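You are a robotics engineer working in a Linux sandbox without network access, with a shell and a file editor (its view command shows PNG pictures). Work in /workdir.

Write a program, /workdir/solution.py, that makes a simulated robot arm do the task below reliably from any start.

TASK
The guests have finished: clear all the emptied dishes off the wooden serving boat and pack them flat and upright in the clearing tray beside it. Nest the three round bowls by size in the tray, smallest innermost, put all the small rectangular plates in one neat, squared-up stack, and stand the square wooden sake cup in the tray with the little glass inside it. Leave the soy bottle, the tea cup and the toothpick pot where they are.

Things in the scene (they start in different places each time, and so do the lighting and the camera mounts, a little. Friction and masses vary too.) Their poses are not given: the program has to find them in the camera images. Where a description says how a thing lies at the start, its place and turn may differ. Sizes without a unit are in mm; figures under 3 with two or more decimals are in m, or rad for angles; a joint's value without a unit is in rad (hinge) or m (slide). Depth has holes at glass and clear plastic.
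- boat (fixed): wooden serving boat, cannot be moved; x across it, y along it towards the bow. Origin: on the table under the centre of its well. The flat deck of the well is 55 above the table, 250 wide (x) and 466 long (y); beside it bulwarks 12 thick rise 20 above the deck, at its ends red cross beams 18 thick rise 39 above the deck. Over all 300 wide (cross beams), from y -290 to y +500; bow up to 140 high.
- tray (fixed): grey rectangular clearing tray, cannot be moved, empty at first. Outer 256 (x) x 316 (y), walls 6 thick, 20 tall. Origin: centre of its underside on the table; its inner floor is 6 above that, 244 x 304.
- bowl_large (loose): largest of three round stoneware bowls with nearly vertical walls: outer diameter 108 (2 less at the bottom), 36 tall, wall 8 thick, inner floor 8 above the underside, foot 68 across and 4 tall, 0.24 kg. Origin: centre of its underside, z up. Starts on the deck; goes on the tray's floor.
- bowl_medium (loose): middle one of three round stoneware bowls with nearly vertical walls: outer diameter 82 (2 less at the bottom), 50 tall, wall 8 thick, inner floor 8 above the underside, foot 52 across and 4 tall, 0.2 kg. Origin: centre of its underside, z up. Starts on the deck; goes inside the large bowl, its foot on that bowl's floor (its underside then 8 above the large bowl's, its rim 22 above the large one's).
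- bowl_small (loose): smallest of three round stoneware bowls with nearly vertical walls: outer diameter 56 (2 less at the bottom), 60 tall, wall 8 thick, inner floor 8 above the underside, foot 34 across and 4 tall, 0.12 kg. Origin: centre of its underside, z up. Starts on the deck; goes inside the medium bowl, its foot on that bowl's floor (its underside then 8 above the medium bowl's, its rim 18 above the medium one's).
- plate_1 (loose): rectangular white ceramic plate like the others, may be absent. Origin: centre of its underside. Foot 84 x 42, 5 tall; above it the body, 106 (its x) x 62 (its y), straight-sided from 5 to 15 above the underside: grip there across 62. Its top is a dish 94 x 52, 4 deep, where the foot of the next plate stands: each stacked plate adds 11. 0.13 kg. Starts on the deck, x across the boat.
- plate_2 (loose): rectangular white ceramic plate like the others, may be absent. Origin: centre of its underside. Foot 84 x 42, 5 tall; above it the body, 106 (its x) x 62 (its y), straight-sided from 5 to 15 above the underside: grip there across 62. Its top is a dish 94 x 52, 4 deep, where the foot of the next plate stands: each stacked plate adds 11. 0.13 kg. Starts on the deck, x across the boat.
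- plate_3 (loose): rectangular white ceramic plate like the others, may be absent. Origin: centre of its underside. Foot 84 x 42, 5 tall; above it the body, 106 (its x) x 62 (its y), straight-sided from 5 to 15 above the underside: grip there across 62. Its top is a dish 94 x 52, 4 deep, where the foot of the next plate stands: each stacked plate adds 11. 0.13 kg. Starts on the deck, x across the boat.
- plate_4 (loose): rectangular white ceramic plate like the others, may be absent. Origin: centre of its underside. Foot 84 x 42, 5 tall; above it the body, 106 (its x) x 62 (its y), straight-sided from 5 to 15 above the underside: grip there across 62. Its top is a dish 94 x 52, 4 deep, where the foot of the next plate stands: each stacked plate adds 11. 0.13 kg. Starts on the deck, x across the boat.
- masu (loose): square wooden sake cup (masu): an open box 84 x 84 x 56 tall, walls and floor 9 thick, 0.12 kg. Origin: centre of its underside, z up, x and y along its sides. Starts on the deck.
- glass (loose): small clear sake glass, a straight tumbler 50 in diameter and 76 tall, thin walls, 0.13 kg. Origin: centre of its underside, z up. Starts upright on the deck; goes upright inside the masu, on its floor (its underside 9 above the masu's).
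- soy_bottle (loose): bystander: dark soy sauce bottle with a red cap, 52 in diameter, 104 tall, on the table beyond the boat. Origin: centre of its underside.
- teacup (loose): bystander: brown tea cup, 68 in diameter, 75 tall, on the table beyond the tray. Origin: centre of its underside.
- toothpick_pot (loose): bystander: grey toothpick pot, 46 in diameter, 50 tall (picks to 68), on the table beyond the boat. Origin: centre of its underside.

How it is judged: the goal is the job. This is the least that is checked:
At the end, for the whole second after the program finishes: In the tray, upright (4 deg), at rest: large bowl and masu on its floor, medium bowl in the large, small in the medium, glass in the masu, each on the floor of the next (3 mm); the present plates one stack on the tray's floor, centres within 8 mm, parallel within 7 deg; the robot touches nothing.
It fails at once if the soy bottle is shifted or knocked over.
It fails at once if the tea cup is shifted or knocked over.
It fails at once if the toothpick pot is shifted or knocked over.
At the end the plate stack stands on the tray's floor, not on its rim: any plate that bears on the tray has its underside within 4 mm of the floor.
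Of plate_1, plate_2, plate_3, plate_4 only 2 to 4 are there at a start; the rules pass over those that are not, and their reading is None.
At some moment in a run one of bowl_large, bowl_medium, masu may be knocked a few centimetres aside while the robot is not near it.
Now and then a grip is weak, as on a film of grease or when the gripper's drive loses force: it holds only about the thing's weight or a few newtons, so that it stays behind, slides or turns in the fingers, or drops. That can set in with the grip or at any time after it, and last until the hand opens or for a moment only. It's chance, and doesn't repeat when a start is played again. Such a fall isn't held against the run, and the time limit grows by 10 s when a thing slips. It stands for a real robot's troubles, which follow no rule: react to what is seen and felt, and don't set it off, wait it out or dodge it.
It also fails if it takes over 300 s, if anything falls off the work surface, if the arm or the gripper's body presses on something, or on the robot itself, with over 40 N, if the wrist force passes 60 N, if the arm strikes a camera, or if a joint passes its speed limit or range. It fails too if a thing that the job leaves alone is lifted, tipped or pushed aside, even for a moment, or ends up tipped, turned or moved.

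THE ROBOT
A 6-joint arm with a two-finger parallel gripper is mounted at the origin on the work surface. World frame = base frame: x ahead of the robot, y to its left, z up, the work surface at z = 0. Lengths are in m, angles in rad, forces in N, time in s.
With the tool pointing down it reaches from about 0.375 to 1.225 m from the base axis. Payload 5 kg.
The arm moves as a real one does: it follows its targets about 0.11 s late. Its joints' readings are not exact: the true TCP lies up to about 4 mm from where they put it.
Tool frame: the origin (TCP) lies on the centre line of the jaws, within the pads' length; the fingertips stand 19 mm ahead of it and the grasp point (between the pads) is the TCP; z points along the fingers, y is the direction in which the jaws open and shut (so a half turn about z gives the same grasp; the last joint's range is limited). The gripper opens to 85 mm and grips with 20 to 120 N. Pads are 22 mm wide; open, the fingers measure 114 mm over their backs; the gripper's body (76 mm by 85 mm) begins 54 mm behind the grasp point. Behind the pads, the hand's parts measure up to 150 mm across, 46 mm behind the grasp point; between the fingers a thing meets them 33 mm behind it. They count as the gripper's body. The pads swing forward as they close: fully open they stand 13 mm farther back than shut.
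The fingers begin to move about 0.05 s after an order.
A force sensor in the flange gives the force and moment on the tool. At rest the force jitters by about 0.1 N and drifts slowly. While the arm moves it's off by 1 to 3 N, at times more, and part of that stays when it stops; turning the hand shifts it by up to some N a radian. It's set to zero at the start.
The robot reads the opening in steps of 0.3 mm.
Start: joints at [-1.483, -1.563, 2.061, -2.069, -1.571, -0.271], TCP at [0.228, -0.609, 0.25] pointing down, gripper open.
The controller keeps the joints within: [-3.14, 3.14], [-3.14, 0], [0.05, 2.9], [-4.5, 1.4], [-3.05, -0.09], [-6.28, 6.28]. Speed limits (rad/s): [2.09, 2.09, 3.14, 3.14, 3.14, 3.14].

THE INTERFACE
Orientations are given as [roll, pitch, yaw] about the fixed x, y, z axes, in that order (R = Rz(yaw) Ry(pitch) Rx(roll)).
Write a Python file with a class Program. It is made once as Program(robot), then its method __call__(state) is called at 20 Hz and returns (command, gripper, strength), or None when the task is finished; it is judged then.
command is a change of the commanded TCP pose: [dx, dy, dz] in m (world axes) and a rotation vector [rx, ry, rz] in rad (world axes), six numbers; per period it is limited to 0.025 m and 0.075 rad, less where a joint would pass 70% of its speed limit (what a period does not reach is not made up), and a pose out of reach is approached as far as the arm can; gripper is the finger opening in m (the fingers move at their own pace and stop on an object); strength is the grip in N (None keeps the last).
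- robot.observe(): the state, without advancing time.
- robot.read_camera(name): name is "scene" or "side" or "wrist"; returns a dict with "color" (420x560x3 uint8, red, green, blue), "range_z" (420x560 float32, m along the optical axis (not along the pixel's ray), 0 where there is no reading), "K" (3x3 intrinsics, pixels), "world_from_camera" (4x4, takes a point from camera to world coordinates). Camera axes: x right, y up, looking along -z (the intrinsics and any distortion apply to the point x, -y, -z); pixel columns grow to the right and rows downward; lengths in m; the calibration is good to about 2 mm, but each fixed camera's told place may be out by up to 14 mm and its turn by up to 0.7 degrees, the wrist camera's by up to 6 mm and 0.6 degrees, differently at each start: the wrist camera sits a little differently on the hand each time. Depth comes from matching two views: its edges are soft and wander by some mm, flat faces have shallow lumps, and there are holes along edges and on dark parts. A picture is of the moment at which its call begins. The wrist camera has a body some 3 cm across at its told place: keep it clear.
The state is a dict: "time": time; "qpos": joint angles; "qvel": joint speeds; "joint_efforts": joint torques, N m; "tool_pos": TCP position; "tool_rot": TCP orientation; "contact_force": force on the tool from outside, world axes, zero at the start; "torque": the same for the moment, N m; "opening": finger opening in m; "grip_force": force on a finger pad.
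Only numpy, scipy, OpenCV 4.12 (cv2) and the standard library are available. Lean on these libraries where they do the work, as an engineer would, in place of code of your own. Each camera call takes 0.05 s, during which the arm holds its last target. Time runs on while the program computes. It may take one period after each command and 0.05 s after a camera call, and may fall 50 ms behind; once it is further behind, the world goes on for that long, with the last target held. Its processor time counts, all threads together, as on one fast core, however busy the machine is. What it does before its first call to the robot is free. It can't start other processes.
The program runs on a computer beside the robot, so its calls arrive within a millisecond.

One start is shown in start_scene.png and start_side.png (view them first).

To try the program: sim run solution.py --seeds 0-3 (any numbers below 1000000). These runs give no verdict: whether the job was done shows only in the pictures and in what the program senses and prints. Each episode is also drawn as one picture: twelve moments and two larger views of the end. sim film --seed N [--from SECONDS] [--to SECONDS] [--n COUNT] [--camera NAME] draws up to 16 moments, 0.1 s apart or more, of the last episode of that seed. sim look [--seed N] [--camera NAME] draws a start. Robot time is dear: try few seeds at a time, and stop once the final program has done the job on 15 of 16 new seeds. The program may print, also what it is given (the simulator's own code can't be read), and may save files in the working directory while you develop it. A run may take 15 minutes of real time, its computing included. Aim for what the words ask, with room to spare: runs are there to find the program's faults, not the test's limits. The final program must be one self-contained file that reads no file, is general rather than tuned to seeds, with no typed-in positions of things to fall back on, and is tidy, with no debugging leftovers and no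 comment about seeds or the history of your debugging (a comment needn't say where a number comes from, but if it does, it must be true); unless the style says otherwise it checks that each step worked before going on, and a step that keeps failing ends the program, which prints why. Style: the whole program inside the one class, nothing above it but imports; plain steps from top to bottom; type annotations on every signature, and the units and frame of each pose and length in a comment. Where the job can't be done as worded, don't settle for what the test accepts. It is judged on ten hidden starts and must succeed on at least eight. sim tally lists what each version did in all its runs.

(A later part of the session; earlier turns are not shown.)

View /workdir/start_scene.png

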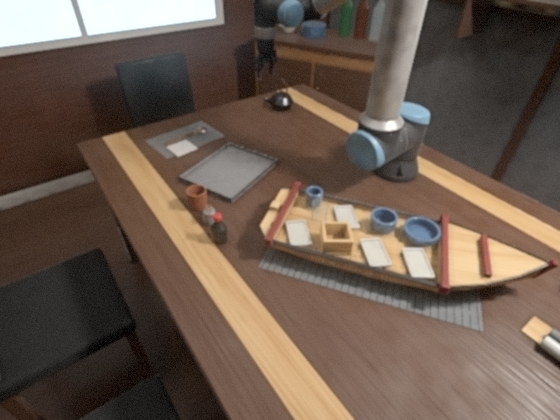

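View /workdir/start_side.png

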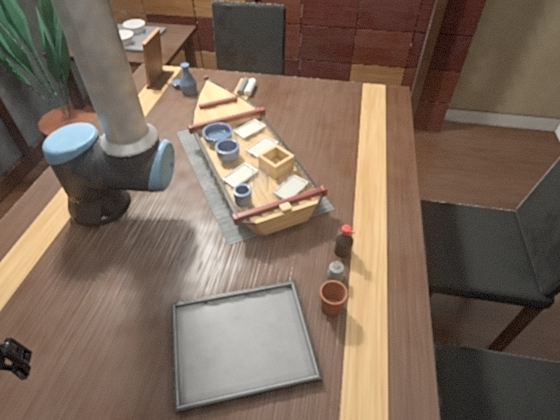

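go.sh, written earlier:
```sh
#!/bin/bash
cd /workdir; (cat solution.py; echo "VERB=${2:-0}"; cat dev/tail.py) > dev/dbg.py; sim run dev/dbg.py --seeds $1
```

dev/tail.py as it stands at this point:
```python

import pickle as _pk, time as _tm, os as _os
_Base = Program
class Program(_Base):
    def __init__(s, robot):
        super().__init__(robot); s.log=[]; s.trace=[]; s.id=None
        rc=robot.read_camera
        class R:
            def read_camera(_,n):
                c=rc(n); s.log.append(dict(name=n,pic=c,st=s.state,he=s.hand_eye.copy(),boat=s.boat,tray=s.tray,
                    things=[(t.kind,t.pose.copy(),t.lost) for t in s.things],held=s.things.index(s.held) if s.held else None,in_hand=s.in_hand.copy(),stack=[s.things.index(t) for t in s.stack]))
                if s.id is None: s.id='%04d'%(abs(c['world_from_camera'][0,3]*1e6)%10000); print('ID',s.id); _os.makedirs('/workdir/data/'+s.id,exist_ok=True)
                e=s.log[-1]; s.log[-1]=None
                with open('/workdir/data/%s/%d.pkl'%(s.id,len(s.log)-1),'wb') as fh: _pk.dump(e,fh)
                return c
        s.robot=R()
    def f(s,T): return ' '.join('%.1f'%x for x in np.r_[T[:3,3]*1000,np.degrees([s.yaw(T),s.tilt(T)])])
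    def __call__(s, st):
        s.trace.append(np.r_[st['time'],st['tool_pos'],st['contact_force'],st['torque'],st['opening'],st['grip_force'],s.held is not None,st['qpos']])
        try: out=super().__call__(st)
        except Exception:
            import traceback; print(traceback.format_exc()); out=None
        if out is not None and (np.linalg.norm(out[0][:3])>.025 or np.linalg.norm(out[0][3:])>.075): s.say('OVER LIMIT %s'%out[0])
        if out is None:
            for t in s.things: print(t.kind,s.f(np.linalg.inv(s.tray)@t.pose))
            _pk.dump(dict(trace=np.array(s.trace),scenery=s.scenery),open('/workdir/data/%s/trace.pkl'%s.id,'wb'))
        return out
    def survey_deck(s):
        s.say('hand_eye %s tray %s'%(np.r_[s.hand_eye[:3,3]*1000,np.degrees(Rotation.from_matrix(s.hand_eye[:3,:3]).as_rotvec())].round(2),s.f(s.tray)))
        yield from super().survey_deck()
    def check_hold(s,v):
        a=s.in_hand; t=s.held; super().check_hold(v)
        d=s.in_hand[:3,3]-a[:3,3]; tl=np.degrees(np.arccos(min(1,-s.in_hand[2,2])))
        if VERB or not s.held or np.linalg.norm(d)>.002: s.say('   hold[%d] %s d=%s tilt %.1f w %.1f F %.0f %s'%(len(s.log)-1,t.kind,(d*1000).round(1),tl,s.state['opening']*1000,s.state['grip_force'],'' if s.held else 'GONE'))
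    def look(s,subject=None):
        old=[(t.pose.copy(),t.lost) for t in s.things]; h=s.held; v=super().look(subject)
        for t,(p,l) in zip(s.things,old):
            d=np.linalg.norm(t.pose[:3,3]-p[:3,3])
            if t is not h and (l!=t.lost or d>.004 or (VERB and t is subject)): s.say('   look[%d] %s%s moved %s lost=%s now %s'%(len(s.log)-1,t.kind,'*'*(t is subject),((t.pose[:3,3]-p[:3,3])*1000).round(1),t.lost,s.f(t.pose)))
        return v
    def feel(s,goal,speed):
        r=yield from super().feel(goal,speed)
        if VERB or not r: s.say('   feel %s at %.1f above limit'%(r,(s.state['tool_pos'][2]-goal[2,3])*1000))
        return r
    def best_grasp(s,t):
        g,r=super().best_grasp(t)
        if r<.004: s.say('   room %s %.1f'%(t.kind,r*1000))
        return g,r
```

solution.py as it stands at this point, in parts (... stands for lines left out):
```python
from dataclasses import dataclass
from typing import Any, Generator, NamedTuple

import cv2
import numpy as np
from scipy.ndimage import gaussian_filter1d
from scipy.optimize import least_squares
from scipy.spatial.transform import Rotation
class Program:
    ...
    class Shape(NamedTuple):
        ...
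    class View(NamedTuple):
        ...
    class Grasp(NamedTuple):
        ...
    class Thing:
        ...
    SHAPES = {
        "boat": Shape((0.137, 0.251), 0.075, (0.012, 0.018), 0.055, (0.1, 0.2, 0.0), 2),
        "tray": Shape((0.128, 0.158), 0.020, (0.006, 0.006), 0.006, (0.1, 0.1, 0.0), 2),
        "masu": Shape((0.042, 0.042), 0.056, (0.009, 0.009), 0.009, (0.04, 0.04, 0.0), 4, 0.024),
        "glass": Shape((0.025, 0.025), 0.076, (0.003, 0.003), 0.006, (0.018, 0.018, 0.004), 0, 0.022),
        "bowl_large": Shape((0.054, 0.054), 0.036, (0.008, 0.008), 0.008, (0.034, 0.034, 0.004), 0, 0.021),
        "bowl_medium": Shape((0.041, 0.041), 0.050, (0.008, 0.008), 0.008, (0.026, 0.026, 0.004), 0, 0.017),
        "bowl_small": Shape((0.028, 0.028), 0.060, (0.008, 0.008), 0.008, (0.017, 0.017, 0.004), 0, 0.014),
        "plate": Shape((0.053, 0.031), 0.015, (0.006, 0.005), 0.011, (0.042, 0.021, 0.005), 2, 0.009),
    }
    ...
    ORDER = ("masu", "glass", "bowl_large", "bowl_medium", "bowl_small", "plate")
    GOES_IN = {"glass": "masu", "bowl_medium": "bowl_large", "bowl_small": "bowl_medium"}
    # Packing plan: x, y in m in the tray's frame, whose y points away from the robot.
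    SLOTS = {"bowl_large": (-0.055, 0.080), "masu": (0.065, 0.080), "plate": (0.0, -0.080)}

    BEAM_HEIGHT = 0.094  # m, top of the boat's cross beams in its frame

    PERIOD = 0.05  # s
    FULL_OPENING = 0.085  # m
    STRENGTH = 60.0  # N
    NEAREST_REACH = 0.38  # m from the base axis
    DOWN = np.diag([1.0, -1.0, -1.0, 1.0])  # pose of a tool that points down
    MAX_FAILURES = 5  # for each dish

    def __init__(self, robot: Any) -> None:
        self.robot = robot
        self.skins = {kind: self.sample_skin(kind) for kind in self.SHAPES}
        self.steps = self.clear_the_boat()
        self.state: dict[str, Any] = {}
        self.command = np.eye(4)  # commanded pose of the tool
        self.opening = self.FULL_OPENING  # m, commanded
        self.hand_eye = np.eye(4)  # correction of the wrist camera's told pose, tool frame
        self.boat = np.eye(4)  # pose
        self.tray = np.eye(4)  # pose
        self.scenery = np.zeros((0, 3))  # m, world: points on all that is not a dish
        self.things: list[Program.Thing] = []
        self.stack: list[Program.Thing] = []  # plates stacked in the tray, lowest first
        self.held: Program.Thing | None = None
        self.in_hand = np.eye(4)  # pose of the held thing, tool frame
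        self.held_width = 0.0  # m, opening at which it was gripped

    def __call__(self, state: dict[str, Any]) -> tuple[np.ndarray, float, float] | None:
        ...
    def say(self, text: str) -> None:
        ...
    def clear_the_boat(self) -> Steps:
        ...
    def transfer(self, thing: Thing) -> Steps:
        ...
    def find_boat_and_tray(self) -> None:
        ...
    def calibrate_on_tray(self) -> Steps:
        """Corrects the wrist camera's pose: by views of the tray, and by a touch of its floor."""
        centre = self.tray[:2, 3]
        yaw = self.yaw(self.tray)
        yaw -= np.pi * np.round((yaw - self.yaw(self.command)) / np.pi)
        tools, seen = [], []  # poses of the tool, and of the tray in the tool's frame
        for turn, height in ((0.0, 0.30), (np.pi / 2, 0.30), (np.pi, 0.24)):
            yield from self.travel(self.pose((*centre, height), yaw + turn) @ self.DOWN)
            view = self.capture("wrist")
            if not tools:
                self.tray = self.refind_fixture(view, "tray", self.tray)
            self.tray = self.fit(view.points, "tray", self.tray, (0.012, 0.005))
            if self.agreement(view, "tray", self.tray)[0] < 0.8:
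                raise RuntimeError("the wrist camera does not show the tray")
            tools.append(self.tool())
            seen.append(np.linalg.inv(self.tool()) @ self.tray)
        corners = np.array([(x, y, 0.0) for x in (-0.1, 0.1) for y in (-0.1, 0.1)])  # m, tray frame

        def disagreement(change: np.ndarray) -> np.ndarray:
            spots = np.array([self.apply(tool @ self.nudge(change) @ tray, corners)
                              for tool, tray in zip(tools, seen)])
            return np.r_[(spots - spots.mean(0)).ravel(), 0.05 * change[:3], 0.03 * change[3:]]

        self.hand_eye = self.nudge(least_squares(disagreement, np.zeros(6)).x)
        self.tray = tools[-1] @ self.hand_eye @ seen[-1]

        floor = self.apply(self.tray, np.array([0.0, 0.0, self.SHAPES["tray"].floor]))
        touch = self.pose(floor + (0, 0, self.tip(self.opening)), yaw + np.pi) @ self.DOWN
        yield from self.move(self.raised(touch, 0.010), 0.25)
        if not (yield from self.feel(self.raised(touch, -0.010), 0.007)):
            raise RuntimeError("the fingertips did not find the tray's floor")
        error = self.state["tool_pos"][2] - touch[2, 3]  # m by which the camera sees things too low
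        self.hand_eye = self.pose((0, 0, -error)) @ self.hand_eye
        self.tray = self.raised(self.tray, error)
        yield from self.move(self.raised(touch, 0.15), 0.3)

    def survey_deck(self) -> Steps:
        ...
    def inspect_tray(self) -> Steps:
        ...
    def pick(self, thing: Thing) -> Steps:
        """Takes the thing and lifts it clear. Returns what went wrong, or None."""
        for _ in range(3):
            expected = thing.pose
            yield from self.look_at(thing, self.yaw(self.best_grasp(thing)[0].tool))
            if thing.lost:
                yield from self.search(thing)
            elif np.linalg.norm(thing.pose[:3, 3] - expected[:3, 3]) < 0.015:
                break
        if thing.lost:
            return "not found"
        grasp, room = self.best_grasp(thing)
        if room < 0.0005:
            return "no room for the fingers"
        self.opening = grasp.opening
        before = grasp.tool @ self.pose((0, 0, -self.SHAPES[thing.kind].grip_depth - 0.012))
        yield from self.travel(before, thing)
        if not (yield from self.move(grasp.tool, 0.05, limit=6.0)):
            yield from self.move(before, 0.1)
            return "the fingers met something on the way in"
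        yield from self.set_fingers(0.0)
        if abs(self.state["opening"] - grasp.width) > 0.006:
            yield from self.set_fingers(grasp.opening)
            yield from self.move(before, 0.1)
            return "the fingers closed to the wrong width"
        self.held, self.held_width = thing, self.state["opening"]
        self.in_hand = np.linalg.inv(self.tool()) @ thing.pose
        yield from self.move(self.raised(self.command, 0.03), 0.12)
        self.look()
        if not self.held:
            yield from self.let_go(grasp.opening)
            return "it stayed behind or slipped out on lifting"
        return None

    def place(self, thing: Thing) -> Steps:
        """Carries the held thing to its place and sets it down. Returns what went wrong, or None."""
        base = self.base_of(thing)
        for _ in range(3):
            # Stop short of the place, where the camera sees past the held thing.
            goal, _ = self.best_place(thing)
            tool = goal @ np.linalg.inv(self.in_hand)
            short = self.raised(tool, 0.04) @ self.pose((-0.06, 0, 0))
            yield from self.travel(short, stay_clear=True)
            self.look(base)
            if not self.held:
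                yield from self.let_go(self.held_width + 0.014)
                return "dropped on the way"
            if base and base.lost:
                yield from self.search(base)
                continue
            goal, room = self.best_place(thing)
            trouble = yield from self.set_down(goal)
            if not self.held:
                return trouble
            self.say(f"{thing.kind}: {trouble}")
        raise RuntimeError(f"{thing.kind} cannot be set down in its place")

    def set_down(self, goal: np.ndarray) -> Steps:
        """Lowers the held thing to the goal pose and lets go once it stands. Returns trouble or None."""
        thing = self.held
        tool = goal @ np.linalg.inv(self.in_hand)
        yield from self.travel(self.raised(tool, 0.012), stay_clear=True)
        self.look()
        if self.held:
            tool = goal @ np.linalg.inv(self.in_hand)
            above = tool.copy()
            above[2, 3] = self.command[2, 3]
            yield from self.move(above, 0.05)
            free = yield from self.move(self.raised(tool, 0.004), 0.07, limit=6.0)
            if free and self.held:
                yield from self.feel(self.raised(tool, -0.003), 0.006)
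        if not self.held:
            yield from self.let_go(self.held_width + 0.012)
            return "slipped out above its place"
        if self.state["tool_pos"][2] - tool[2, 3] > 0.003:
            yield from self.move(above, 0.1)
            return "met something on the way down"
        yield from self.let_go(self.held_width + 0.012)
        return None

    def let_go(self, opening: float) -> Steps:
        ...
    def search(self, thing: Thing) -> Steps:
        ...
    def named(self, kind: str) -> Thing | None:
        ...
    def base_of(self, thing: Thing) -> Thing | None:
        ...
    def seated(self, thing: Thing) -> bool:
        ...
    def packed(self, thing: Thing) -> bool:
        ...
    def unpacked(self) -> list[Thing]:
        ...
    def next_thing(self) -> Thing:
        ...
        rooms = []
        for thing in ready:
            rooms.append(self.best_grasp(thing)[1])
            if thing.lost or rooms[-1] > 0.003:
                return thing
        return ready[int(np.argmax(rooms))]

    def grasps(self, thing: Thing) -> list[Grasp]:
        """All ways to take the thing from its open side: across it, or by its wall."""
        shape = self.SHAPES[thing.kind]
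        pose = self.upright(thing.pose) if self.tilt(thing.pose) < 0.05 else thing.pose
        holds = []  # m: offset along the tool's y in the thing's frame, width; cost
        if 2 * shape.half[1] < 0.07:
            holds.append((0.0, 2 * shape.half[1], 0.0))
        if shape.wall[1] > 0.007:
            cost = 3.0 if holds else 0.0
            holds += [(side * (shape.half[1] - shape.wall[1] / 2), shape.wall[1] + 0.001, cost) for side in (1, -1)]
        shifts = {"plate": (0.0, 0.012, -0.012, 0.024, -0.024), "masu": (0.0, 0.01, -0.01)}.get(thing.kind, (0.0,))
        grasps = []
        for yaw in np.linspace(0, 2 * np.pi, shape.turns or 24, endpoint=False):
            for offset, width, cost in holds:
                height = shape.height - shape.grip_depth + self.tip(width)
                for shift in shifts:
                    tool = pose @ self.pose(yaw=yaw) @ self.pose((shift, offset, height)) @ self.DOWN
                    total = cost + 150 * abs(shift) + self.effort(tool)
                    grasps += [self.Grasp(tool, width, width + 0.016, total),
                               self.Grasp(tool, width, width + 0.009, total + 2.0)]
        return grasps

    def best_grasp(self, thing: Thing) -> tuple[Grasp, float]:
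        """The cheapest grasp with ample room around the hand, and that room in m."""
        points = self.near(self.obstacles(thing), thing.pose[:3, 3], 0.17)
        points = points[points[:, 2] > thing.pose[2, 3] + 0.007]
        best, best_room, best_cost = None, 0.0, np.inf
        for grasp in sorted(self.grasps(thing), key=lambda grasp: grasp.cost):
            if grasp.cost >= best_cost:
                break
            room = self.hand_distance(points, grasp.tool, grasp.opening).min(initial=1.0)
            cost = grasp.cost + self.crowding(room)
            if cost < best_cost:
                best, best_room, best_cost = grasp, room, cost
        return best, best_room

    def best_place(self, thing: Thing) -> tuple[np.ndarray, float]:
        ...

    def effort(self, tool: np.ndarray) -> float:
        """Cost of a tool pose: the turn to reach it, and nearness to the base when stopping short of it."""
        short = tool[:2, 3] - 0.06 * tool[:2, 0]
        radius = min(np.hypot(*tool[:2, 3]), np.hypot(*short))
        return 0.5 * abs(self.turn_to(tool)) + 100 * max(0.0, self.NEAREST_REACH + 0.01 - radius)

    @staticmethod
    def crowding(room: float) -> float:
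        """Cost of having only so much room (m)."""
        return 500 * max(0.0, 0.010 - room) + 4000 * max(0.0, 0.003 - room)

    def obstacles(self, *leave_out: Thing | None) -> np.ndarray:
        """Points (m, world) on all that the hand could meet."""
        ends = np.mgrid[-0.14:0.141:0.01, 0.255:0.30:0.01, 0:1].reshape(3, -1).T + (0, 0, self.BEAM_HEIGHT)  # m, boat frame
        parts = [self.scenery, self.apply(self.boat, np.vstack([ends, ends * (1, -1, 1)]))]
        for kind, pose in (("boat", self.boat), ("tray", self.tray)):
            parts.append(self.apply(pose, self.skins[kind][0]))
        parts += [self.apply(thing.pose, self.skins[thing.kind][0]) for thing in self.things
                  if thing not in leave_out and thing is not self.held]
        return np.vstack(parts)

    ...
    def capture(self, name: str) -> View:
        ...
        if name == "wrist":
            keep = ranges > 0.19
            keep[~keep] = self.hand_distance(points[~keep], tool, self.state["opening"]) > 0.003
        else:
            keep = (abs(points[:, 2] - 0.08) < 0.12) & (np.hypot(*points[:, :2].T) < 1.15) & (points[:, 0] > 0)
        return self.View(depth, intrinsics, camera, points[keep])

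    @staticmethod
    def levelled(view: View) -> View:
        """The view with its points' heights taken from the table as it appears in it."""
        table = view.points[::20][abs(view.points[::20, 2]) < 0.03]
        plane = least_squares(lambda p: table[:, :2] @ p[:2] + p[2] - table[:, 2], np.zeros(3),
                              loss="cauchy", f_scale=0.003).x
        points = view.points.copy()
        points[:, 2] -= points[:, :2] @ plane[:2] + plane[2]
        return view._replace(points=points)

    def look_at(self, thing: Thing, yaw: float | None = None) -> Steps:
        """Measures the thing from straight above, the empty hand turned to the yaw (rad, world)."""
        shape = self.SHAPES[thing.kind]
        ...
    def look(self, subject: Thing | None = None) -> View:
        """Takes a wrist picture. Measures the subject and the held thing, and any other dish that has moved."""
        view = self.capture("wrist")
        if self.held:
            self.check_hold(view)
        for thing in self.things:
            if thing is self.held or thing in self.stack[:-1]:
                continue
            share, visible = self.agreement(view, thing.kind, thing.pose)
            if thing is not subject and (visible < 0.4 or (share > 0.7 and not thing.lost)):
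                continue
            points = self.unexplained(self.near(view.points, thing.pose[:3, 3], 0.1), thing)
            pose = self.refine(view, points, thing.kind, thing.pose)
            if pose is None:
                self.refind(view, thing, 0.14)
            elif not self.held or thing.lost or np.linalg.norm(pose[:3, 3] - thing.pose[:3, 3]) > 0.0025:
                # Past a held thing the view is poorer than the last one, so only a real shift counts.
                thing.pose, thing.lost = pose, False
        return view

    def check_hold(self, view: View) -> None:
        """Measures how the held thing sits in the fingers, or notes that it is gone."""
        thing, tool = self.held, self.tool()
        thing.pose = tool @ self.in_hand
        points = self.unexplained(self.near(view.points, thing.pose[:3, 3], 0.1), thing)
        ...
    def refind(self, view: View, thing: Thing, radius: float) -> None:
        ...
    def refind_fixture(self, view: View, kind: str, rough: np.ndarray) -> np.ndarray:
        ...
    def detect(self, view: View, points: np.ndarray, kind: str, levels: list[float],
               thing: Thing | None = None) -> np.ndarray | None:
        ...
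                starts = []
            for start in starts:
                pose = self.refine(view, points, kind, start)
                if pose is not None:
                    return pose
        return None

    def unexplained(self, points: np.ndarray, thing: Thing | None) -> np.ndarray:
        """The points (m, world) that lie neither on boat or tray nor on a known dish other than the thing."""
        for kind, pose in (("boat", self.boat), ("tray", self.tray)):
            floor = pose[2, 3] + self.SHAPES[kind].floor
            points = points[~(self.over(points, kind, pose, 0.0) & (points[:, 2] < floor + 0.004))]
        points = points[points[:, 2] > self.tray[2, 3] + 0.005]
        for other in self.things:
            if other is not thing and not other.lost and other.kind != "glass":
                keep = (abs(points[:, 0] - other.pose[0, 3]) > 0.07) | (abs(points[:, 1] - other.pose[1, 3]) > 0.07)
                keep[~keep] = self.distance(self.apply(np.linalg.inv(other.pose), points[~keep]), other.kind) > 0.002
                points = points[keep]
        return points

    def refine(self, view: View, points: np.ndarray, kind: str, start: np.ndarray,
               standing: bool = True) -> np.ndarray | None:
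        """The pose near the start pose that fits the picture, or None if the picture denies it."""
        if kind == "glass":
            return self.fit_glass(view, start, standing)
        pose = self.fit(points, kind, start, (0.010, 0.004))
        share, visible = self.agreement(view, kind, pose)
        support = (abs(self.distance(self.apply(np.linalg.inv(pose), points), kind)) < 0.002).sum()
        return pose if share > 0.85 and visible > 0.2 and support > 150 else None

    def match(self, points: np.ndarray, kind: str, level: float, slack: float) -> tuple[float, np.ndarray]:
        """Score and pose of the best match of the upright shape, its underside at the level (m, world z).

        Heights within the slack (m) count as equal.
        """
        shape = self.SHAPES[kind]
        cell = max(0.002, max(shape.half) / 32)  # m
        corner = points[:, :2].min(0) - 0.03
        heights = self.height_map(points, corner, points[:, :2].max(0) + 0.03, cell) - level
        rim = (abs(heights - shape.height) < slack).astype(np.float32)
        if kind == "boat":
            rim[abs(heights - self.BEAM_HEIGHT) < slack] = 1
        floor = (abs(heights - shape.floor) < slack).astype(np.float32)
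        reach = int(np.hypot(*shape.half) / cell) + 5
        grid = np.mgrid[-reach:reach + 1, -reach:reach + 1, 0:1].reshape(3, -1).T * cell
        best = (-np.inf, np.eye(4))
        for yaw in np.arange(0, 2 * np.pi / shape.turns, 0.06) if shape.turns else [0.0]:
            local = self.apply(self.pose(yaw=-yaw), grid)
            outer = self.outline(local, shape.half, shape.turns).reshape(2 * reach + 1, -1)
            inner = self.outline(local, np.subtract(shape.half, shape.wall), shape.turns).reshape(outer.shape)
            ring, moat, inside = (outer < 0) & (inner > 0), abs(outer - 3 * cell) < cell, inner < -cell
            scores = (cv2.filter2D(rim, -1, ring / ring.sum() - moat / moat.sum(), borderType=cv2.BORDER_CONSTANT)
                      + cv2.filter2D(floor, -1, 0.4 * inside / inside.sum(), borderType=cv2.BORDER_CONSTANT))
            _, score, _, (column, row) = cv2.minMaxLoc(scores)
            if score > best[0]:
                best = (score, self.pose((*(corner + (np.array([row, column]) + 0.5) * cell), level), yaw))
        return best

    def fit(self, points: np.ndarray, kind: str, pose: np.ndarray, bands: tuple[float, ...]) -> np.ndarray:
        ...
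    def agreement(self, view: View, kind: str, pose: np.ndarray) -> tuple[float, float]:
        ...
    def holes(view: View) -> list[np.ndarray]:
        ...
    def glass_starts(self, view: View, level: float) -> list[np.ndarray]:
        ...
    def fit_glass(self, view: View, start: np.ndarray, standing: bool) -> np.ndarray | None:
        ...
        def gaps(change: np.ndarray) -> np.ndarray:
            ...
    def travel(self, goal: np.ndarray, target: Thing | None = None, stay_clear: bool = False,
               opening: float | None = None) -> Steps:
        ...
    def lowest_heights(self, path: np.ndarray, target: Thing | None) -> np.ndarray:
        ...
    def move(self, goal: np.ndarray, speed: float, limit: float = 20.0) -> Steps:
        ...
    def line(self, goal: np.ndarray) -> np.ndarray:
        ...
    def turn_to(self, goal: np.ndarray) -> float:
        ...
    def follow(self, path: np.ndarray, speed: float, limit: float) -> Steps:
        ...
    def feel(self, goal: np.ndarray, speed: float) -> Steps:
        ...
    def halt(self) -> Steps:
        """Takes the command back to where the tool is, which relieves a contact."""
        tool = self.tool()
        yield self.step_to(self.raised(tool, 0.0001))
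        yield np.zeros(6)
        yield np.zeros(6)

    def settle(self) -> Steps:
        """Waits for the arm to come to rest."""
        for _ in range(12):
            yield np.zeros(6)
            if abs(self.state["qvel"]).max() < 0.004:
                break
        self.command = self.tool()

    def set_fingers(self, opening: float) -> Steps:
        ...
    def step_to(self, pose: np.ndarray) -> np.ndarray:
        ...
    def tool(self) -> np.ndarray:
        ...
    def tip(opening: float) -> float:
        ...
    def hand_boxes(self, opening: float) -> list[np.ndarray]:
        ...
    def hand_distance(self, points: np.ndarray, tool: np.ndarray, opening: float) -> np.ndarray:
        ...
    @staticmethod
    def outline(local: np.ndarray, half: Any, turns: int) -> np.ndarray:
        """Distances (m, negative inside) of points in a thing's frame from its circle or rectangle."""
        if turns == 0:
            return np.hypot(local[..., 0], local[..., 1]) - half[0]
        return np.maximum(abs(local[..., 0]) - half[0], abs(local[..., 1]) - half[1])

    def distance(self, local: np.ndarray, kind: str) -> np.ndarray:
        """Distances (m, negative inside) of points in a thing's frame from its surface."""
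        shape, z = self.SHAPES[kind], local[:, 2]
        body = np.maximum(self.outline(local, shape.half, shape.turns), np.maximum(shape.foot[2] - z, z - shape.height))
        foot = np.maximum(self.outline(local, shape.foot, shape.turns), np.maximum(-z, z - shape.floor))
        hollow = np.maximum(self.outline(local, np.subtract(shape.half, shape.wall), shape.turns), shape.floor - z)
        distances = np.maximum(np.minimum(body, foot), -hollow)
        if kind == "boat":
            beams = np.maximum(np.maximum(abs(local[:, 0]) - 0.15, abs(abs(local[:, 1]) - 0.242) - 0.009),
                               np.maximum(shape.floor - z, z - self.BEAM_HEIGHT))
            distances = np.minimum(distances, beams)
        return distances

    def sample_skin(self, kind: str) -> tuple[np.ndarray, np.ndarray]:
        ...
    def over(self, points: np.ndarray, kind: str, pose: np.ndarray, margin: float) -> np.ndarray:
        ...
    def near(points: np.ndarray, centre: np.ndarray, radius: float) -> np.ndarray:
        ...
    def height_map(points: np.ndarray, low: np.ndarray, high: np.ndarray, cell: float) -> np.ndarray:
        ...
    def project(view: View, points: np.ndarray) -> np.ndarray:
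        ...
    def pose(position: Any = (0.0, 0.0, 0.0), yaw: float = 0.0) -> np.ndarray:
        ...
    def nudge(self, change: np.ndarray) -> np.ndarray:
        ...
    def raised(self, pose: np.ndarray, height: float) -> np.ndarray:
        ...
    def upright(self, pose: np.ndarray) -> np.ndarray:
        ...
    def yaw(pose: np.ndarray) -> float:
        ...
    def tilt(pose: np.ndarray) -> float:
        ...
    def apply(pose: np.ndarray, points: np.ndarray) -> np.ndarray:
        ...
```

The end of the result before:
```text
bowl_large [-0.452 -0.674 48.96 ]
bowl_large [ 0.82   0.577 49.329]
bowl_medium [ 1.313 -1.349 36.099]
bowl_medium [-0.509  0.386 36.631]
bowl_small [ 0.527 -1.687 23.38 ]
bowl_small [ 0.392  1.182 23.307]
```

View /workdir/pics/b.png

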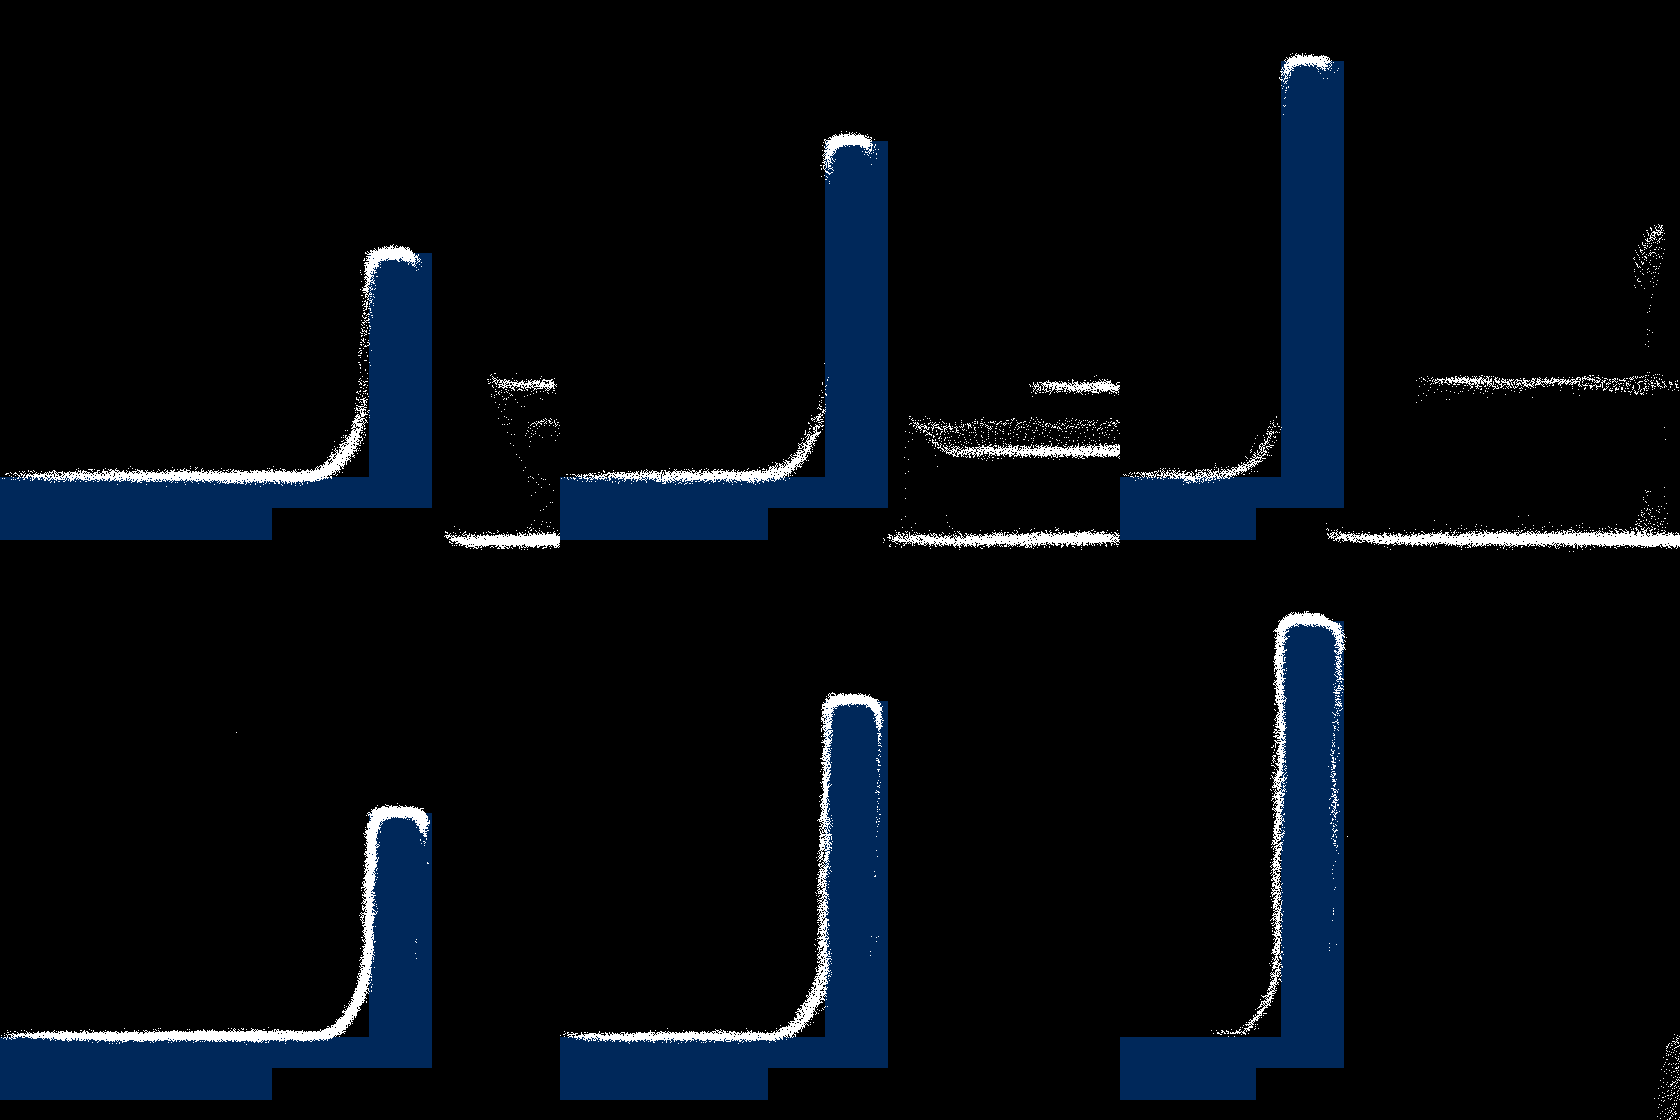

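```bash
cd /workdir; python3 - <<'E'
exec(open('dev/ed.py').read())
between('''        shape, z = self.SHAPES[kind], local[:, 2]''','''        if kind == "boat":
            beams''','''        shape, z = self.SHAPES[kind], local[:, 2]
        outer = self.outline(local, shape.half, shape.turns)
        inner = self.outline(local, np.subtract(shape.half, shape.wall), shape.turns)
        rim_radius, floor_radius = 0.0, 0.0  # m, of the rounded edges
        if kind.startswith("bowl"):
            taper = 0.001 * (1 - z / shape.height)
            outer, inner, rim_radius, floor_radius = outer + taper + 0.0005, inner + taper, 0.003, 0.008
        body = np.maximum(outer, shape.foot[2] - z)
        foot = np.maximum(self.outline(local, shape.foot, shape.turns), np.maximum(-z, z - shape.floor))
        hollow = self.corner(inner, shape.floor - z, floor_radius)
        distances = self.corner(np.maximum(np.minimum(body, foot), -hollow), z - shape.height, rim_radius)
''')
rep('''    def distance(self, local''','''    @staticmethod
    def corner(first: np.ndarray, second: np.ndarray, radius: float) -> np.ndarray:
        """Distances (m) from the edge, rounded by the radius, where two faces at the given distances meet."""
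        first, second = first + radius, second + radius
        outside = np.hypot(np.maximum(first, 0), np.maximum(second, 0))
        return np.minimum(np.maximum(first, second), 0) + outside - radius

    def distance(self, local''')
between('''    def feel(''','''    def settle(''','''    def feel(self, goal: np.ndarray) -> Steps:
        """Creeps down to the goal pose. Returns whether it touched something first."""
        force = self.state["contact_force"][2]
        while self.command[2, 3] > goal[2, 3]:
            yield self.step_to(self.raised(self.command, -self.CREEP * self.PERIOD))
            if self.state["contact_force"][2] - force > 3.0:
                yield from self.halt()
                return True
        return False

    def halt(self) -> Steps:
        """Relieves a contact: a short order backwards makes up for the arm's lag, then it holds still."""
        tool = self.tool()
        yield self.step_to(self.pose(np.clip(tool[:3, 3] - self.command[:3, 3], -0.005, 0.005)) @ tool)
        yield self.step_to(self.raised(tool, 0.0001))
        yield np.zeros(6)

''')
rep("    STRENGTH = 60.0  # N\n","    STRENGTH = 60.0  # N\n    CREEP = 0.004  # m/s, slow enough for this stiff arm to touch gently\n")
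rep("self.feel(self.raised(touch, -0.010), 0.007)","self.feel(self.raised(touch, -0.010))")
rep("self.move(self.raised(touch, 0.010), 0.25)","self.move(self.raised(touch, 0.009), 0.25)")
rep("self.feel(self.raised(tool, -0.003), 0.006)","self.feel(self.raised(tool, -0.003))")
rep("self.move(self.raised(tool, 0.004), 0.07, limit=6.0)","self.move(self.raised(tool, 0.003), 0.07, limit=6.0)")
rep("> 0.003:\n            yield from self.move(above, 0.1)","> 0.0025:\n            yield from self.move(above, 0.1)")
rep('''        if room < 0.0005:
            return "no room for the fingers"
''','''        if room < 0.002 and thing.kind == "plate" and (yield from self.drag_clear(thing)):
            return "had to be dragged clear first"
        if room < 0.0005:
            return "no room for the fingers"
''')
rep('''    def place(self, thing''','''    def drag_clear(self, plate: Thing) -> Steps:
        """Pulls a hemmed-in plate by its rim, the shut fingers in its dish. Returns whether it found a way."""
        shape, pose = self.SHAPES["plate"], self.upright(plate.pose)
        points = self.near(self.obstacles(plate), pose[:3, 3], 0.2)
        points = points[points[:, 2] > pose[2, 3] + 0.007]
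        options = []  # cost, poses of the tool at start and end, pose of the plate after it
        for yaw in np.arange(4) * np.pi / 2:
            start = pose @ self.pose((0, 0, shape.floor + self.tip(0.0)), yaw) @ self.DOWN
            for axis, side, length in product((0, 1), (1, -1), (0.015, 0.03, 0.05)):
                way = side * pose[:3, axis]
                after = self.pose(length * way) @ pose
                fingers = 0.008 if abs(way @ start[:3, 1]) > 0.5 else 0.011  # m, their half size along the way
                end = self.pose((length + shape.half[axis] - shape.wall[axis] - fingers) * way) @ start
                blocked = self.over(points, "plate", after, 0.0) & ~self.over(points, "plate", pose, 0.002)
                if not blocked.any() and min(self.hand_distance(points, tool, 0.0).min(initial=1.0)
                                             for tool in (start, end)) > 0.002:
                    options.append((20 * length + self.effort(start), start, end, after))
        if not options or self.tilt(plate.pose) > 0.05:
            return False
        _, start, end, after = min(options, key=lambda option: option[0] + self.crowding(
            self.best_grasp(plate, option[3])[1]))
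        self.opening = 0.0
        yield from self.travel(self.raised(start, 0.012), plate)
        yield from self.move(self.raised(start, 0.0025), 0.04, limit=6.0)
        yield from self.feel(self.raised(start, -0.002))
        height = self.command[2, 3] - start[2, 3] + 0.0008  # m, to skim the dish's floor
        yield from self.move(self.raised(start, height), 0.02)
        yield from self.move(self.raised(end, height), 0.025, limit=8.0)
        plate.pose = after
        yield from self.move(self.raised(self.command, 0.03), 0.15)
        return True

    def place(self, thing''')
rep("from typing import","from itertools import product\nfrom typing import")
rep('''    def grasps(self, thing: Thing) -> list[Grasp]:
        """All ways to take the thing from its open side: across it, or by its wall."""
        shape = self.SHAPES[thing.kind]
        pose = self.upright(thing.pose) if self.tilt(thing.pose) < 0.05 else thing.pose
''','''    def grasps(self, kind: str, pose: np.ndarray) -> list[Grasp]:
        """All ways to take a dish at the pose from its open side: across it, or by its wall."""
        shape = self.SHAPES[kind]
        pose = self.upright(pose) if self.tilt(pose) < 0.05 else pose
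''')
rep("(0.0, 0.01, -0.01)}.get(thing.kind,","(0.0, 0.01, -0.01)}.get(kind,")
rep('''    def best_grasp(self, thing: Thing) -> tuple[Grasp, float]:
        """The cheapest grasp with ample room around the hand, and that room in m."""
        points = self.near(self.obstacles(thing), thing.pose[:3, 3], 0.17)
        points = points[points[:, 2] > thing.pose[2, 3] + 0.007]
''','''    def best_grasp(self, thing: Thing, pose: np.ndarray) -> tuple[Grasp, float]:
        """The cheapest grasp of the thing at the pose with ample room around the hand, and that room in m."""
        points = self.near(self.obstacles(thing), pose[:3, 3], 0.13)
        points = points[points[:, 2] > pose[2, 3] + 0.007]
''')
rep("self.grasps(thing)","self.grasps(thing.kind, pose)")
s=s.replace("self.best_grasp(thing)","self.best_grasp(thing, thing.pose)")
rep('''                thing.pose, thing.lost = pose, False
        return view
''','''                thing.pose, thing.lost = pose, False
        if subject and not self.held:
            points = self.near(view.points, subject.pose[:3, 3], 0.15)
            points = points[self.over(points, "boat", self.boat, -0.024) | self.over(points, "tray", self.tray, -0.012)]
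            cells, counts = np.unique(np.round(self.unexplained(points, None, 0.008) / 0.004), axis=0, return_counts=True)
            self.strays = 0.004 * cells[counts > 8]
        return view
''')
rep("parts = [self.scenery, self","parts = [self.scenery, self.strays, self")
rep('''        self.things: list''','''        self.strays = np.zeros((0, 3))  # m, world: points in the last close look that no known dish explains
        self.things: list''')
between('''    def unexplained(''','''    def refine(''','''    def unexplained(self, points: np.ndarray, thing: Thing | None, margin: float = 0.003) -> np.ndarray:
        """The points (m, world) beyond the margin (m) from table, deck, tray and known dishes but the thing."""
        for kind, pose in (("boat", self.boat), ("tray", self.tray)):
            floor = pose[2, 3] + self.SHAPES[kind].floor
            points = points[~(self.over(points, kind, pose, 0.0) & (points[:, 2] < floor + margin + 0.001))]
        points = points[points[:, 2] > self.tray[2, 3] + margin + 0.002]
        for other in self.things:
            if other is not thing and not other.lost:
                keep = (abs(points[:, 0] - other.pose[0, 3]) > 0.1) | (abs(points[:, 1] - other.pose[1, 3]) > 0.1)
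                keep[~keep] = self.distance(self.apply(np.linalg.inv(other.pose), points[~keep]), other.kind) > margin
                points = points[keep]
        return points

''')
save()
t=open('dev/tail.py').read()
t=t.replace("feel(s,goal,speed)","feel(s,goal)").replace("feel(goal,speed)","feel(goal)").replace("""    def best_grasp(s,t):
        g,r=super().best_grasp(t)
        if r<.004: s.say('   room %s %.1f'%(t.kind,r*1000))""","""    def best_grasp(s,t,P):
        g,r=super().best_grasp(t,P)
        if r<.004 and P is t.pose: s.say('   room %s %.1f strays %d'%(t.kind,r*1000,len(s.strays)))""")
t=t.replace("np.linalg.norm(d)>.002","np.linalg.norm(d)>.003")
t=t.replace("""            for t in s.things: print(t.kind,s.f(np.linalg.inv(s.tray)@t.pose))
""","""            print(' | '.join(t.kind[-5:]+' '+s.f(np.linalg.inv(s.tray)@t.pose) for t in s.things))
            T=np.array(s.trace);w=(T[:,12]>0)&(T[:,11]<40);print('weak at',[(round(float(T[i,0]),1),round(float(T[i,11]))) for i in range(1,len(T)) if w[i] and not w[i-1]])
""")
t=t.replace("    def survey_deck(s):","    def say(s,t):\n        if VERB or not t.endswith(': packed'): super().say(t)\n    def survey_deck(s):")
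open('dev/tail.py','w').write(t)
E
python3 - <<'E'
exec(open('dev/lib.py').read())
for i,j in((31,8),(32,8),(35,8),(20,2),(21,2),(24,2),(26,3),(27,3),(30,3)):
    load('3420',i)
    t=p.things[j];v=p.look(None if p.held else t);print(i,f(np.linalg.inv(p.tool())@t.pose),len(p.strays))
E
time dev/go.sh 1-4
```

```text
31 [ 39.9   0.9 179.5  75.  179.5] 0
32 [ -2.7   1.3  61.4  75.  178.7] 0
35 [ 40.4   0.2 179.6  75.  179.6] 0
20 [ 39.8   0.6 157.   30.  179.5] 27
21 [ -0.3 -47.6  35.8  30.  178.7] 27
24 [ 41.   -1.5 155.5  30.  179.4] 0
26 [ 38.8  -1.7 170.5  75.  179.4] 62
27 [  0.2  35.5  53.5  75.  179.3] 62
30 [ 39.6  -0.1 169.4  75.  179.5] 0
seed 1: ran (236.92 s, 8.77 s of it while the program computed)
  peaks (forces smoothed over 0.04 s; joint_speed as a share of its limit): {'wrist_N': 18.57, 'joint_speed': 0.51}
  printed:
    ID 3420
      13.7 s  hand_eye [ 1.92  3.69  1.81 -0.13  0.07  0.  ] tray 403.4 -235.5 -0.6 -66.2 0.4
      21.3 s  on the deck: masu, glass, bowl_large, bowl_medium, bowl_small, plate, plate, plate, plate
      26.5 s     look[9] masu moved [ -0.7  -0.  -28.7] lost=False now 529.0 64.2 53.9 33.5 0.6
      27.8 s  masu: it stayed behind or slipped out on lifting
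      60.1 s     look[21] bowl_medium moved [0. 0. 0.] lost=True now 556.6 243.0 54.7 0.0 0.2
      70.9 s     look[25] bowl_medium* moved [-33.2  53.6   0.1] lost=False now 523.4 296.6 54.8 0.0 0.4
     126.2 s     room plate 3.3 strays 0
     126.2 s     room plate 3.3 strays 0
     128.5 s     look[46] plate moved [-11.2  15.2  -1.4] lost=False now 476.1 352.7 54.4 42.1 0.9
     128.5 s     room plate 3.8 strays 0
     141.9 s     room plate -4.1 strays 0
     141.9 s     room plate -4.1 strays 0
     144.6 s     room plate -4.1 strays 0
     152.3 s  plate: had to be dragged clear first
     153.5 s     look[52] plate* moved [2.4 3.9 0.3] lost=False now 511.8 319.4 54.5 41.3 0.3
     156.7 s     hold[53] plate d=[-4.   0.2  0.3] tilt 0.6 w 60.1 F 65 
     167.4 s     look[57] bowl_large* moved [0. 0. 0.] lost=True now 454.1 -152.0 5.5 38.8 0.6
     169.8 s     room bowl_large -14.0 strays 68
     169.8 s     room bowl_large -14.0 strays 68
     174.3 s     room bowl_large -14.0 strays 84
     178.7 s     room bowl_large -14.0 strays 83
     183.0 s  bowl_large: not found
     183.0 s     room bowl_large -14.0 strays 84
     183.0 s     room bowl_large -14.0 strays 84
     187.5 s     room bowl_large -14.0 strays 84
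     191.9 s     room bowl_large -14.0 strays 86
     196.3 s  bowl_large: not found
     196.3 s     room bowl_large -14.0 strays 81
     196.3 s     room bowl_large -14.0 strays 81
     200.8 s     room bowl_large -14.0 strays 83
     205.2 s     room bowl_large -14.0 strays 84
     209.5 s  bowl_large: not found
     209.5 s     room bowl_large -14.0 strays 84
     209.5 s     room bowl_large -14.0 strays 84
     214.1 s     room bowl_large -14.0 strays 83
     218.5 s     room bowl_large -14.0 strays 83
     221.4 s     room bowl_large -13.6 strays 82
     221.4 s  bowl_large: no room for the fingers
     222.7 s     look[95] bowl_large* moved [0. 0. 0.] lost=True now 454.5 -151.9 5.4 0.0 0.3
     225.1 s     room bowl_large -13.6 strays 70
     225.1 s     room bowl_large -13.6 strays 70
     229.3 s     room bowl_large -12.9 strays 82
     231.3 s     look[101] bowl_large* moved [0. 0. 0.] lost=True now 453.8 -149.7 5.4 -0.0 0.7
     232.4 s     room bowl_large -13.9 strays 89
     234.2 s     look[103] bowl_large* moved [0. 0. 0.] lost=True now 454.6 -151.6 5.4 0.0 0.3
     235.4 s     room bowl_large -13.4 strays 80
     235.4 s  bowl_large: no room for the fingers
     235.4 s  giving up: bowl_large failed 5 times, last: no room for the fingers
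    masu 64.3 80.8 6.4 89.0 0.1 | glass 65.1 80.5 15.0 59.9 0.4 | large -55.4 79.8 5.7 66.2 0.2 | edium -56.5 79.8 13.6 60.0 0.2 | small -56.8 80.3 21.6 60.0 0.1 | plate -4.6 -77.6 39.2 -179.4 0.2 | plate -2.3 -78.9 17.4 -179.7 0.1 | plate -3.0 -78.4 28.4 -179.7 0.0 | plate -1.1 -79.2 6.4 -179.7 0.0
    weak at [(25.9, 8)]
seed 2: ran (188.94 s, 7.49 s of it while the program computed)
  peaks (forces smoothed over 0.04 s; joint_speed as a share of its limit): {'wrist_N': 15.8, 'joint_speed': 0.52}
  printed:
    ID 3910
      12.9 s  hand_eye [ 4.27 -1.24 -0.16  0.29 -0.1   0.  ] tray 362.1 -392.6 -0.5 -72.2 0.4
      19.9 s  on the deck: masu, glass, bowl_large, bowl_medium, bowl_small, plate, plate
      56.4 s     hold[19] bowl_large d=[-2.   2.3  1.1] tilt 1.7 w 6.8 F 59 
     128.0 s     look[43] bowl_large* moved [0. 0. 0.] lost=True now 422.1 -314.9 5.7 47.8 0.5
     130.4 s     room bowl_large -13.8 strays 89
     130.4 s     room bowl_large -13.8 strays 89
     134.6 s     room bowl_large -13.8 strays 92
     137.5 s     room bowl_large -13.8 strays 86
     139.6 s     look[51] bowl_large* moved [0. 0. 0.] lost=True now 422.0 -315.3 5.7 0.0 0.3
     140.7 s     room bowl_large -13.5 strays 75
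     140.7 s  bowl_large: no room for the fingers
     141.9 s     look[53] bowl_large* moved [0. 0. 0.] lost=True now 420.9 -314.9 5.4 0.0 0.5
     144.3 s     room bowl_large -13.5 strays 31
     144.3 s     room bowl_large -13.5 strays 31
     148.6 s     room bowl_large -13.3 strays 76
     150.9 s     look[59] bowl_large* moved [0. 0. 0.] lost=True now 420.7 -314.2 5.2 0.0 0.7
     152.0 s     room bowl_large -13.3 strays 77
     153.3 s     look[61] bowl_large* moved [0. 0. 0.] lost=True now 420.9 -313.6 5.3 0.0 0.6
     154.4 s     room bowl_large -13.1 strays 79
     154.4 s  bowl_large: no room for the fingers
     155.6 s     look[63] bowl_large* moved [0. 0. 0.] lost=True now 420.8 -313.6 5.2 -0.0 0.6
     158.0 s     room bowl_large -13.1 strays 74
     158.0 s     room bowl_large -13.1 strays 74
     160.6 s     room bowl_large -13.3 strays 79
     161.9 s     look[68] bowl_large* moved [0. 0. 0.] lost=True now 420.9 -313.6 5.2 -0.0 0.5
     163.0 s     room bowl_large -13.2 strays 82
     164.2 s     look[70] bowl_large* moved [0. 0. 0.] lost=True now 420.8 -313.6 5.3 0.0 0.6
     165.4 s     room bowl_large -13.2 strays 84
     165.4 s  bowl_large: no room for the fingers
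     166.6 s     look[72] bowl_large* moved [0. 0. 0.] lost=True now 420.8 -313.6 5.2 0.0 0.5
     169.1 s     room bowl_large -13.2 strays 75
     169.1 s     room bowl_large -13.2 strays 75
     171.7 s     room bowl_large -13.2 strays 82
     173.0 s     look[77] bowl_large* moved [0. 0. 0.] lost=True now 420.8 -313.6 5.2 0.0 0.5
     174.1 s     room bowl_large -13.3 strays 82
     175.3 s     look[79] bowl_large* moved [0. 0. 0.] lost=True now 420.9 -313.7 5.2 -0.0 0.5
     176.4 s     room bowl_large -13.4 strays 80
     176.4 s  bowl_large: no room for the fingers
     177.7 s     look[81] bowl_large* moved [0. 0. 0.] lost=True now 421.0 -313.7 5.2 0.0 0.4
     180.1 s     room bowl_large -13.4 strays 78
     180.1 s     room bowl_large -13.4 strays 78
     182.8 s     room bowl_large -13.4 strays 82
     184.0 s     look[86] bowl_large* moved [0. 0. 0.] lost=True now 421.0 -313.7 5.3 0.0 0.6
     185.1 s     room bowl_large -13.4 strays 77
     186.3 s     look[88] bowl_large* moved [0. 0. 0.] lost=True now 420.9 -313.7 5.2 0.0 0.5
     187.4 s     room bowl_large -13.2 strays 84
     187.4 s  bowl_large: no room for the fingers
     187.4 s  giving up: bowl_large failed 5 times, last: no room for the fingers
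    masu 63.5 80.4 5.9 -179.8 0.2 | glass 65.0 81.0 14.2 75.6 0.4 | large -57.4 80.1 5.2 72.2 0.1 | edium -55.9 80.6 13.6 75.0 0.1 | small -56.5 80.9 21.6 75.0 0.2 | plate -0.9 -79.3 6.5 180.0 0.2 | plate -2.6 -79.2 17.0 179.8 0.2
    weak at []
seed 3: ran (73.59 s, 5.29 s of it while the program computed)
  peaks (forces smoothed over 0.04 s; joint_speed as a share of its limit): {'wrist_N': 13.36, 'joint_speed': 0.44}
  printed:
    ID 5737
      13.9 s  hand_eye [-0.48 -0.77  2.03 -0.25  0.04  0.  ] tray 574.0 -237.9 -0.4 -71.5 0.4
      21.6 s  on the deck: masu, glass, bowl_large, bowl_medium, bowl_small, plate, plate, plate, plate
      43.8 s     look[15] masu* moved [-25.7  80.5   0.6] lost=False now 645.2 -193.6 6.4 18.4 0.5
      62.6 s  bowl_large: met something on the way down
      67.5 s  bowl_large: met something on the way down
      72.3 s  bowl_large: met something on the way down
      72.3 s  giving up: bowl_large cannot be set down in its place
    masu -19.4 81.6 6.7 89.9 0.1 | glass -19.6 81.6 15.6 74.9 0.4 | large -85.7 34.9 105.1 165.0 0.4 | edium -384.2 173.3 50.8 71.5 0.6 | small -357.5 86.1 51.1 71.5 0.3 | plate -495.2 132.8 50.9 135.9 0.6 | plate -714.8 50.2 50.7 137.5 0.6 | plate -603.6 94.7 50.8 135.2 0.5 | plate -672.2 -65.0 51.7 135.7 1.4
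    weak at []
seed 4: ran (203.28 s, 7.23 s of it while the program computed)
  peaks (forces smoothed over 0.04 s; joint_speed as a share of its limit): {'wrist_N': 15.21, 'joint_speed': 0.5}
  printed:
    ID 2453
      12.6 s  hand_eye [-1.8  -0.53 -2.09 -0.14  0.08 -0.  ] tray 541.7 -422.8 -0.3 -69.8 0.4
      19.7 s  on the deck: masu, glass, bowl_large, bowl_medium, bowl_small, plate, plate
      21.8 s     look[8] masu* moved [ 3.8 -1.   0.8] lost=False now 658.8 152.8 54.1 81.2 0.3
      37.1 s     look[13] glass* moved [0. 0. 0.] lost=True now 538.8 50.6 54.8 0.0 0.0
      38.0 s     look[14] glass moved [ 2.5 -1.7  0. ] lost=False now 541.3 48.9 54.8 0.0 0.0
      39.0 s     look[15] glass* moved [0. 0. 0.] lost=True now 541.3 48.9 54.8 0.0 0.0
      39.9 s     look[16] glass moved [-0.1 -0.   0. ] lost=False now 541.2 48.8 54.8 0.0 0.0
      40.9 s     look[17] glass* moved [0. 0. 0.] lost=True now 541.2 48.8 54.8 0.0 0.0
      41.8 s     look[18] glass moved [0. 0. 0.] lost=False now 541.2 48.8 54.8 0.0 0.0
      45.1 s     hold[19] glass d=[-1.5  0.6  3.6] tilt 0.3 w 47.6 F 62 
      52.8 s     feel False at 0.4 above limit
      61.8 s     hold[24] bowl_large d=[ 0.1 -2.5  2.6] tilt 1.6 w 8.7 F 56 
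      78.2 s     hold[29] bowl_medium d=[ 0.4 -2.5  2. ] tilt 1.4 w 6.8 F 55 
     108.2 s     look[39] plate moved [ -0.   -0.3 -17.6] lost=False now 573.9 235.2 53.4 73.4 0.5
     109.7 s  plate: it stayed behind or slipped out on lifting
     124.0 s     room plate 3.5 strays 0
     124.0 s     room plate 3.5 strays 0
     142.1 s     look[50] bowl_large* moved [0. 0. 0.] lost=True now 598.2 -342.2 5.4 5.2 0.5
     144.5 s     room bowl_large -13.7 strays 82
     144.5 s     room bowl_large -13.7 strays 82
     147.8 s     room bowl_large -13.4 strays 78
     149.5 s     look[55] bowl_large* moved [0. 0. 0.] lost=True now 599.4 -341.6 5.4 -0.0 0.6
     150.6 s     room bowl_large -13.0 strays 77
     152.3 s     look[57] bowl_large* moved [0. 0. 0.] lost=True now 599.3 -343.0 5.6 -0.0 0.3
     153.4 s     room bowl_large -13.3 strays 81
     153.4 s  bowl_large: no room for the fingers
     154.7 s     look[59] bowl_large* moved [0. 0. 0.] lost=True now 599.5 -341.8 5.4 -0.0 0.4
     157.0 s     room bowl_large -13.3 strays 81
     157.0 s     room bowl_large -13.3 strays 81
     160.4 s     room bowl_large -12.7 strays 73
     162.1 s     look[64] bowl_large* moved [0. 0. 0.] lost=True now 598.1 -343.4 5.5 0.0 0.2
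     163.2 s     room bowl_large -13.1 strays 80
     164.9 s     look[66] bowl_large* moved [0. 0. 0.] lost=True now 599.4 -343.0 5.5 -0.0 0.4
     166.0 s     room bowl_large -13.1 strays 79
     166.0 s  bowl_large: no room for the fingers
     167.2 s     look[68] bowl_large* moved [0. 0. 0.] lost=True now 599.7 -341.5 5.4 -0.0 0.5
     169.6 s     room bowl_large -13.1 strays 84
     169.6 s     room bowl_large -13.1 strays 84
     173.0 s     room bowl_large -12.6 strays 77
     174.7 s     look[73] bowl_large* moved [0. 0. 0.] lost=True now 598.0 -343.4 5.5 0.0 0.3
     175.8 s     room bowl_large -13.1 strays 80
     177.4 s     look[75] bowl_large* moved [0. 0. 0.] lost=True now 599.3 -342.9 5.5 -0.0 0.3
     178.5 s     room bowl_large -13.1 strays 78
     178.5 s  bowl_large: no room for the fingers
     179.7 s     look[77] bowl_large* moved [0. 0. 0.] lost=True now 599.6 -341.7 5.4 0.0 0.4
     182.1 s     room bowl_large -13.1 strays 82
     182.1 s     room bowl_large -13.1 strays 82
     185.5 s     room bowl_large -13.1 strays 75
     187.5 s     look[82] bowl_large* moved [0. 0. 0.] lost=True now 598.1 -343.0 5.4 0.0 0.3
     188.6 s     room bowl_large -12.7 strays 79
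     190.4 s     look[84] bowl_large* moved [0. 0. 0.] lost=True now 596.4 -342.1 5.3 0.0 0.5
     192.9 s  bowl_large: not found
     192.9 s     room bowl_large -12.7 strays 77
     192.9 s     room bowl_large -12.7 strays 77
     196.0 s     room bowl_large -13.5 strays 78
     197.8 s     look[89] bowl_large* moved [0. 0. 0.] lost=True now 596.8 -340.7 5.0 0.0 0.6
     198.9 s     room bowl_large -13.1 strays 80
     200.7 s     look[91] bowl_large* moved [0. 0. 0.] lost=True now 598.3 -340.0 5.1 0.0 0.6
     201.8 s     room bowl_large -13.8 strays 79
     201.8 s  bowl_large: no room for the fingers
     201.8 s  giving up: bowl_large failed 5 times, last: no room for the fingers
    masu 64.7 80.8 5.9 -179.5 0.1 | glass 63.4 79.7 12.6 75.2 0.4 | large -58.2 80.4 4.9 69.8 0.3 | edium -56.9 81.1 13.2 75.0 0.2 | small -57.3 81.2 21.1 75.0 0.2 | plate -1.4 -78.8 16.5 179.6 0.2 | plate -0.6 -79.7 5.8 179.6 0.1
    weak at [(107.6, 22)]
seed 1 drawn, picture: /workdir/pics/film_10_1.png
seed 2 drawn, picture: /workdir/pics/film_10_2.png
seed 3 drawn, picture: /workdir/pics/film_10_3.png
seed 4 drawn, picture: /workdir/pics/film_10_4.png
4 run

real	3m0.391s
user	0m0.026s
sys	0m0.007s
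```

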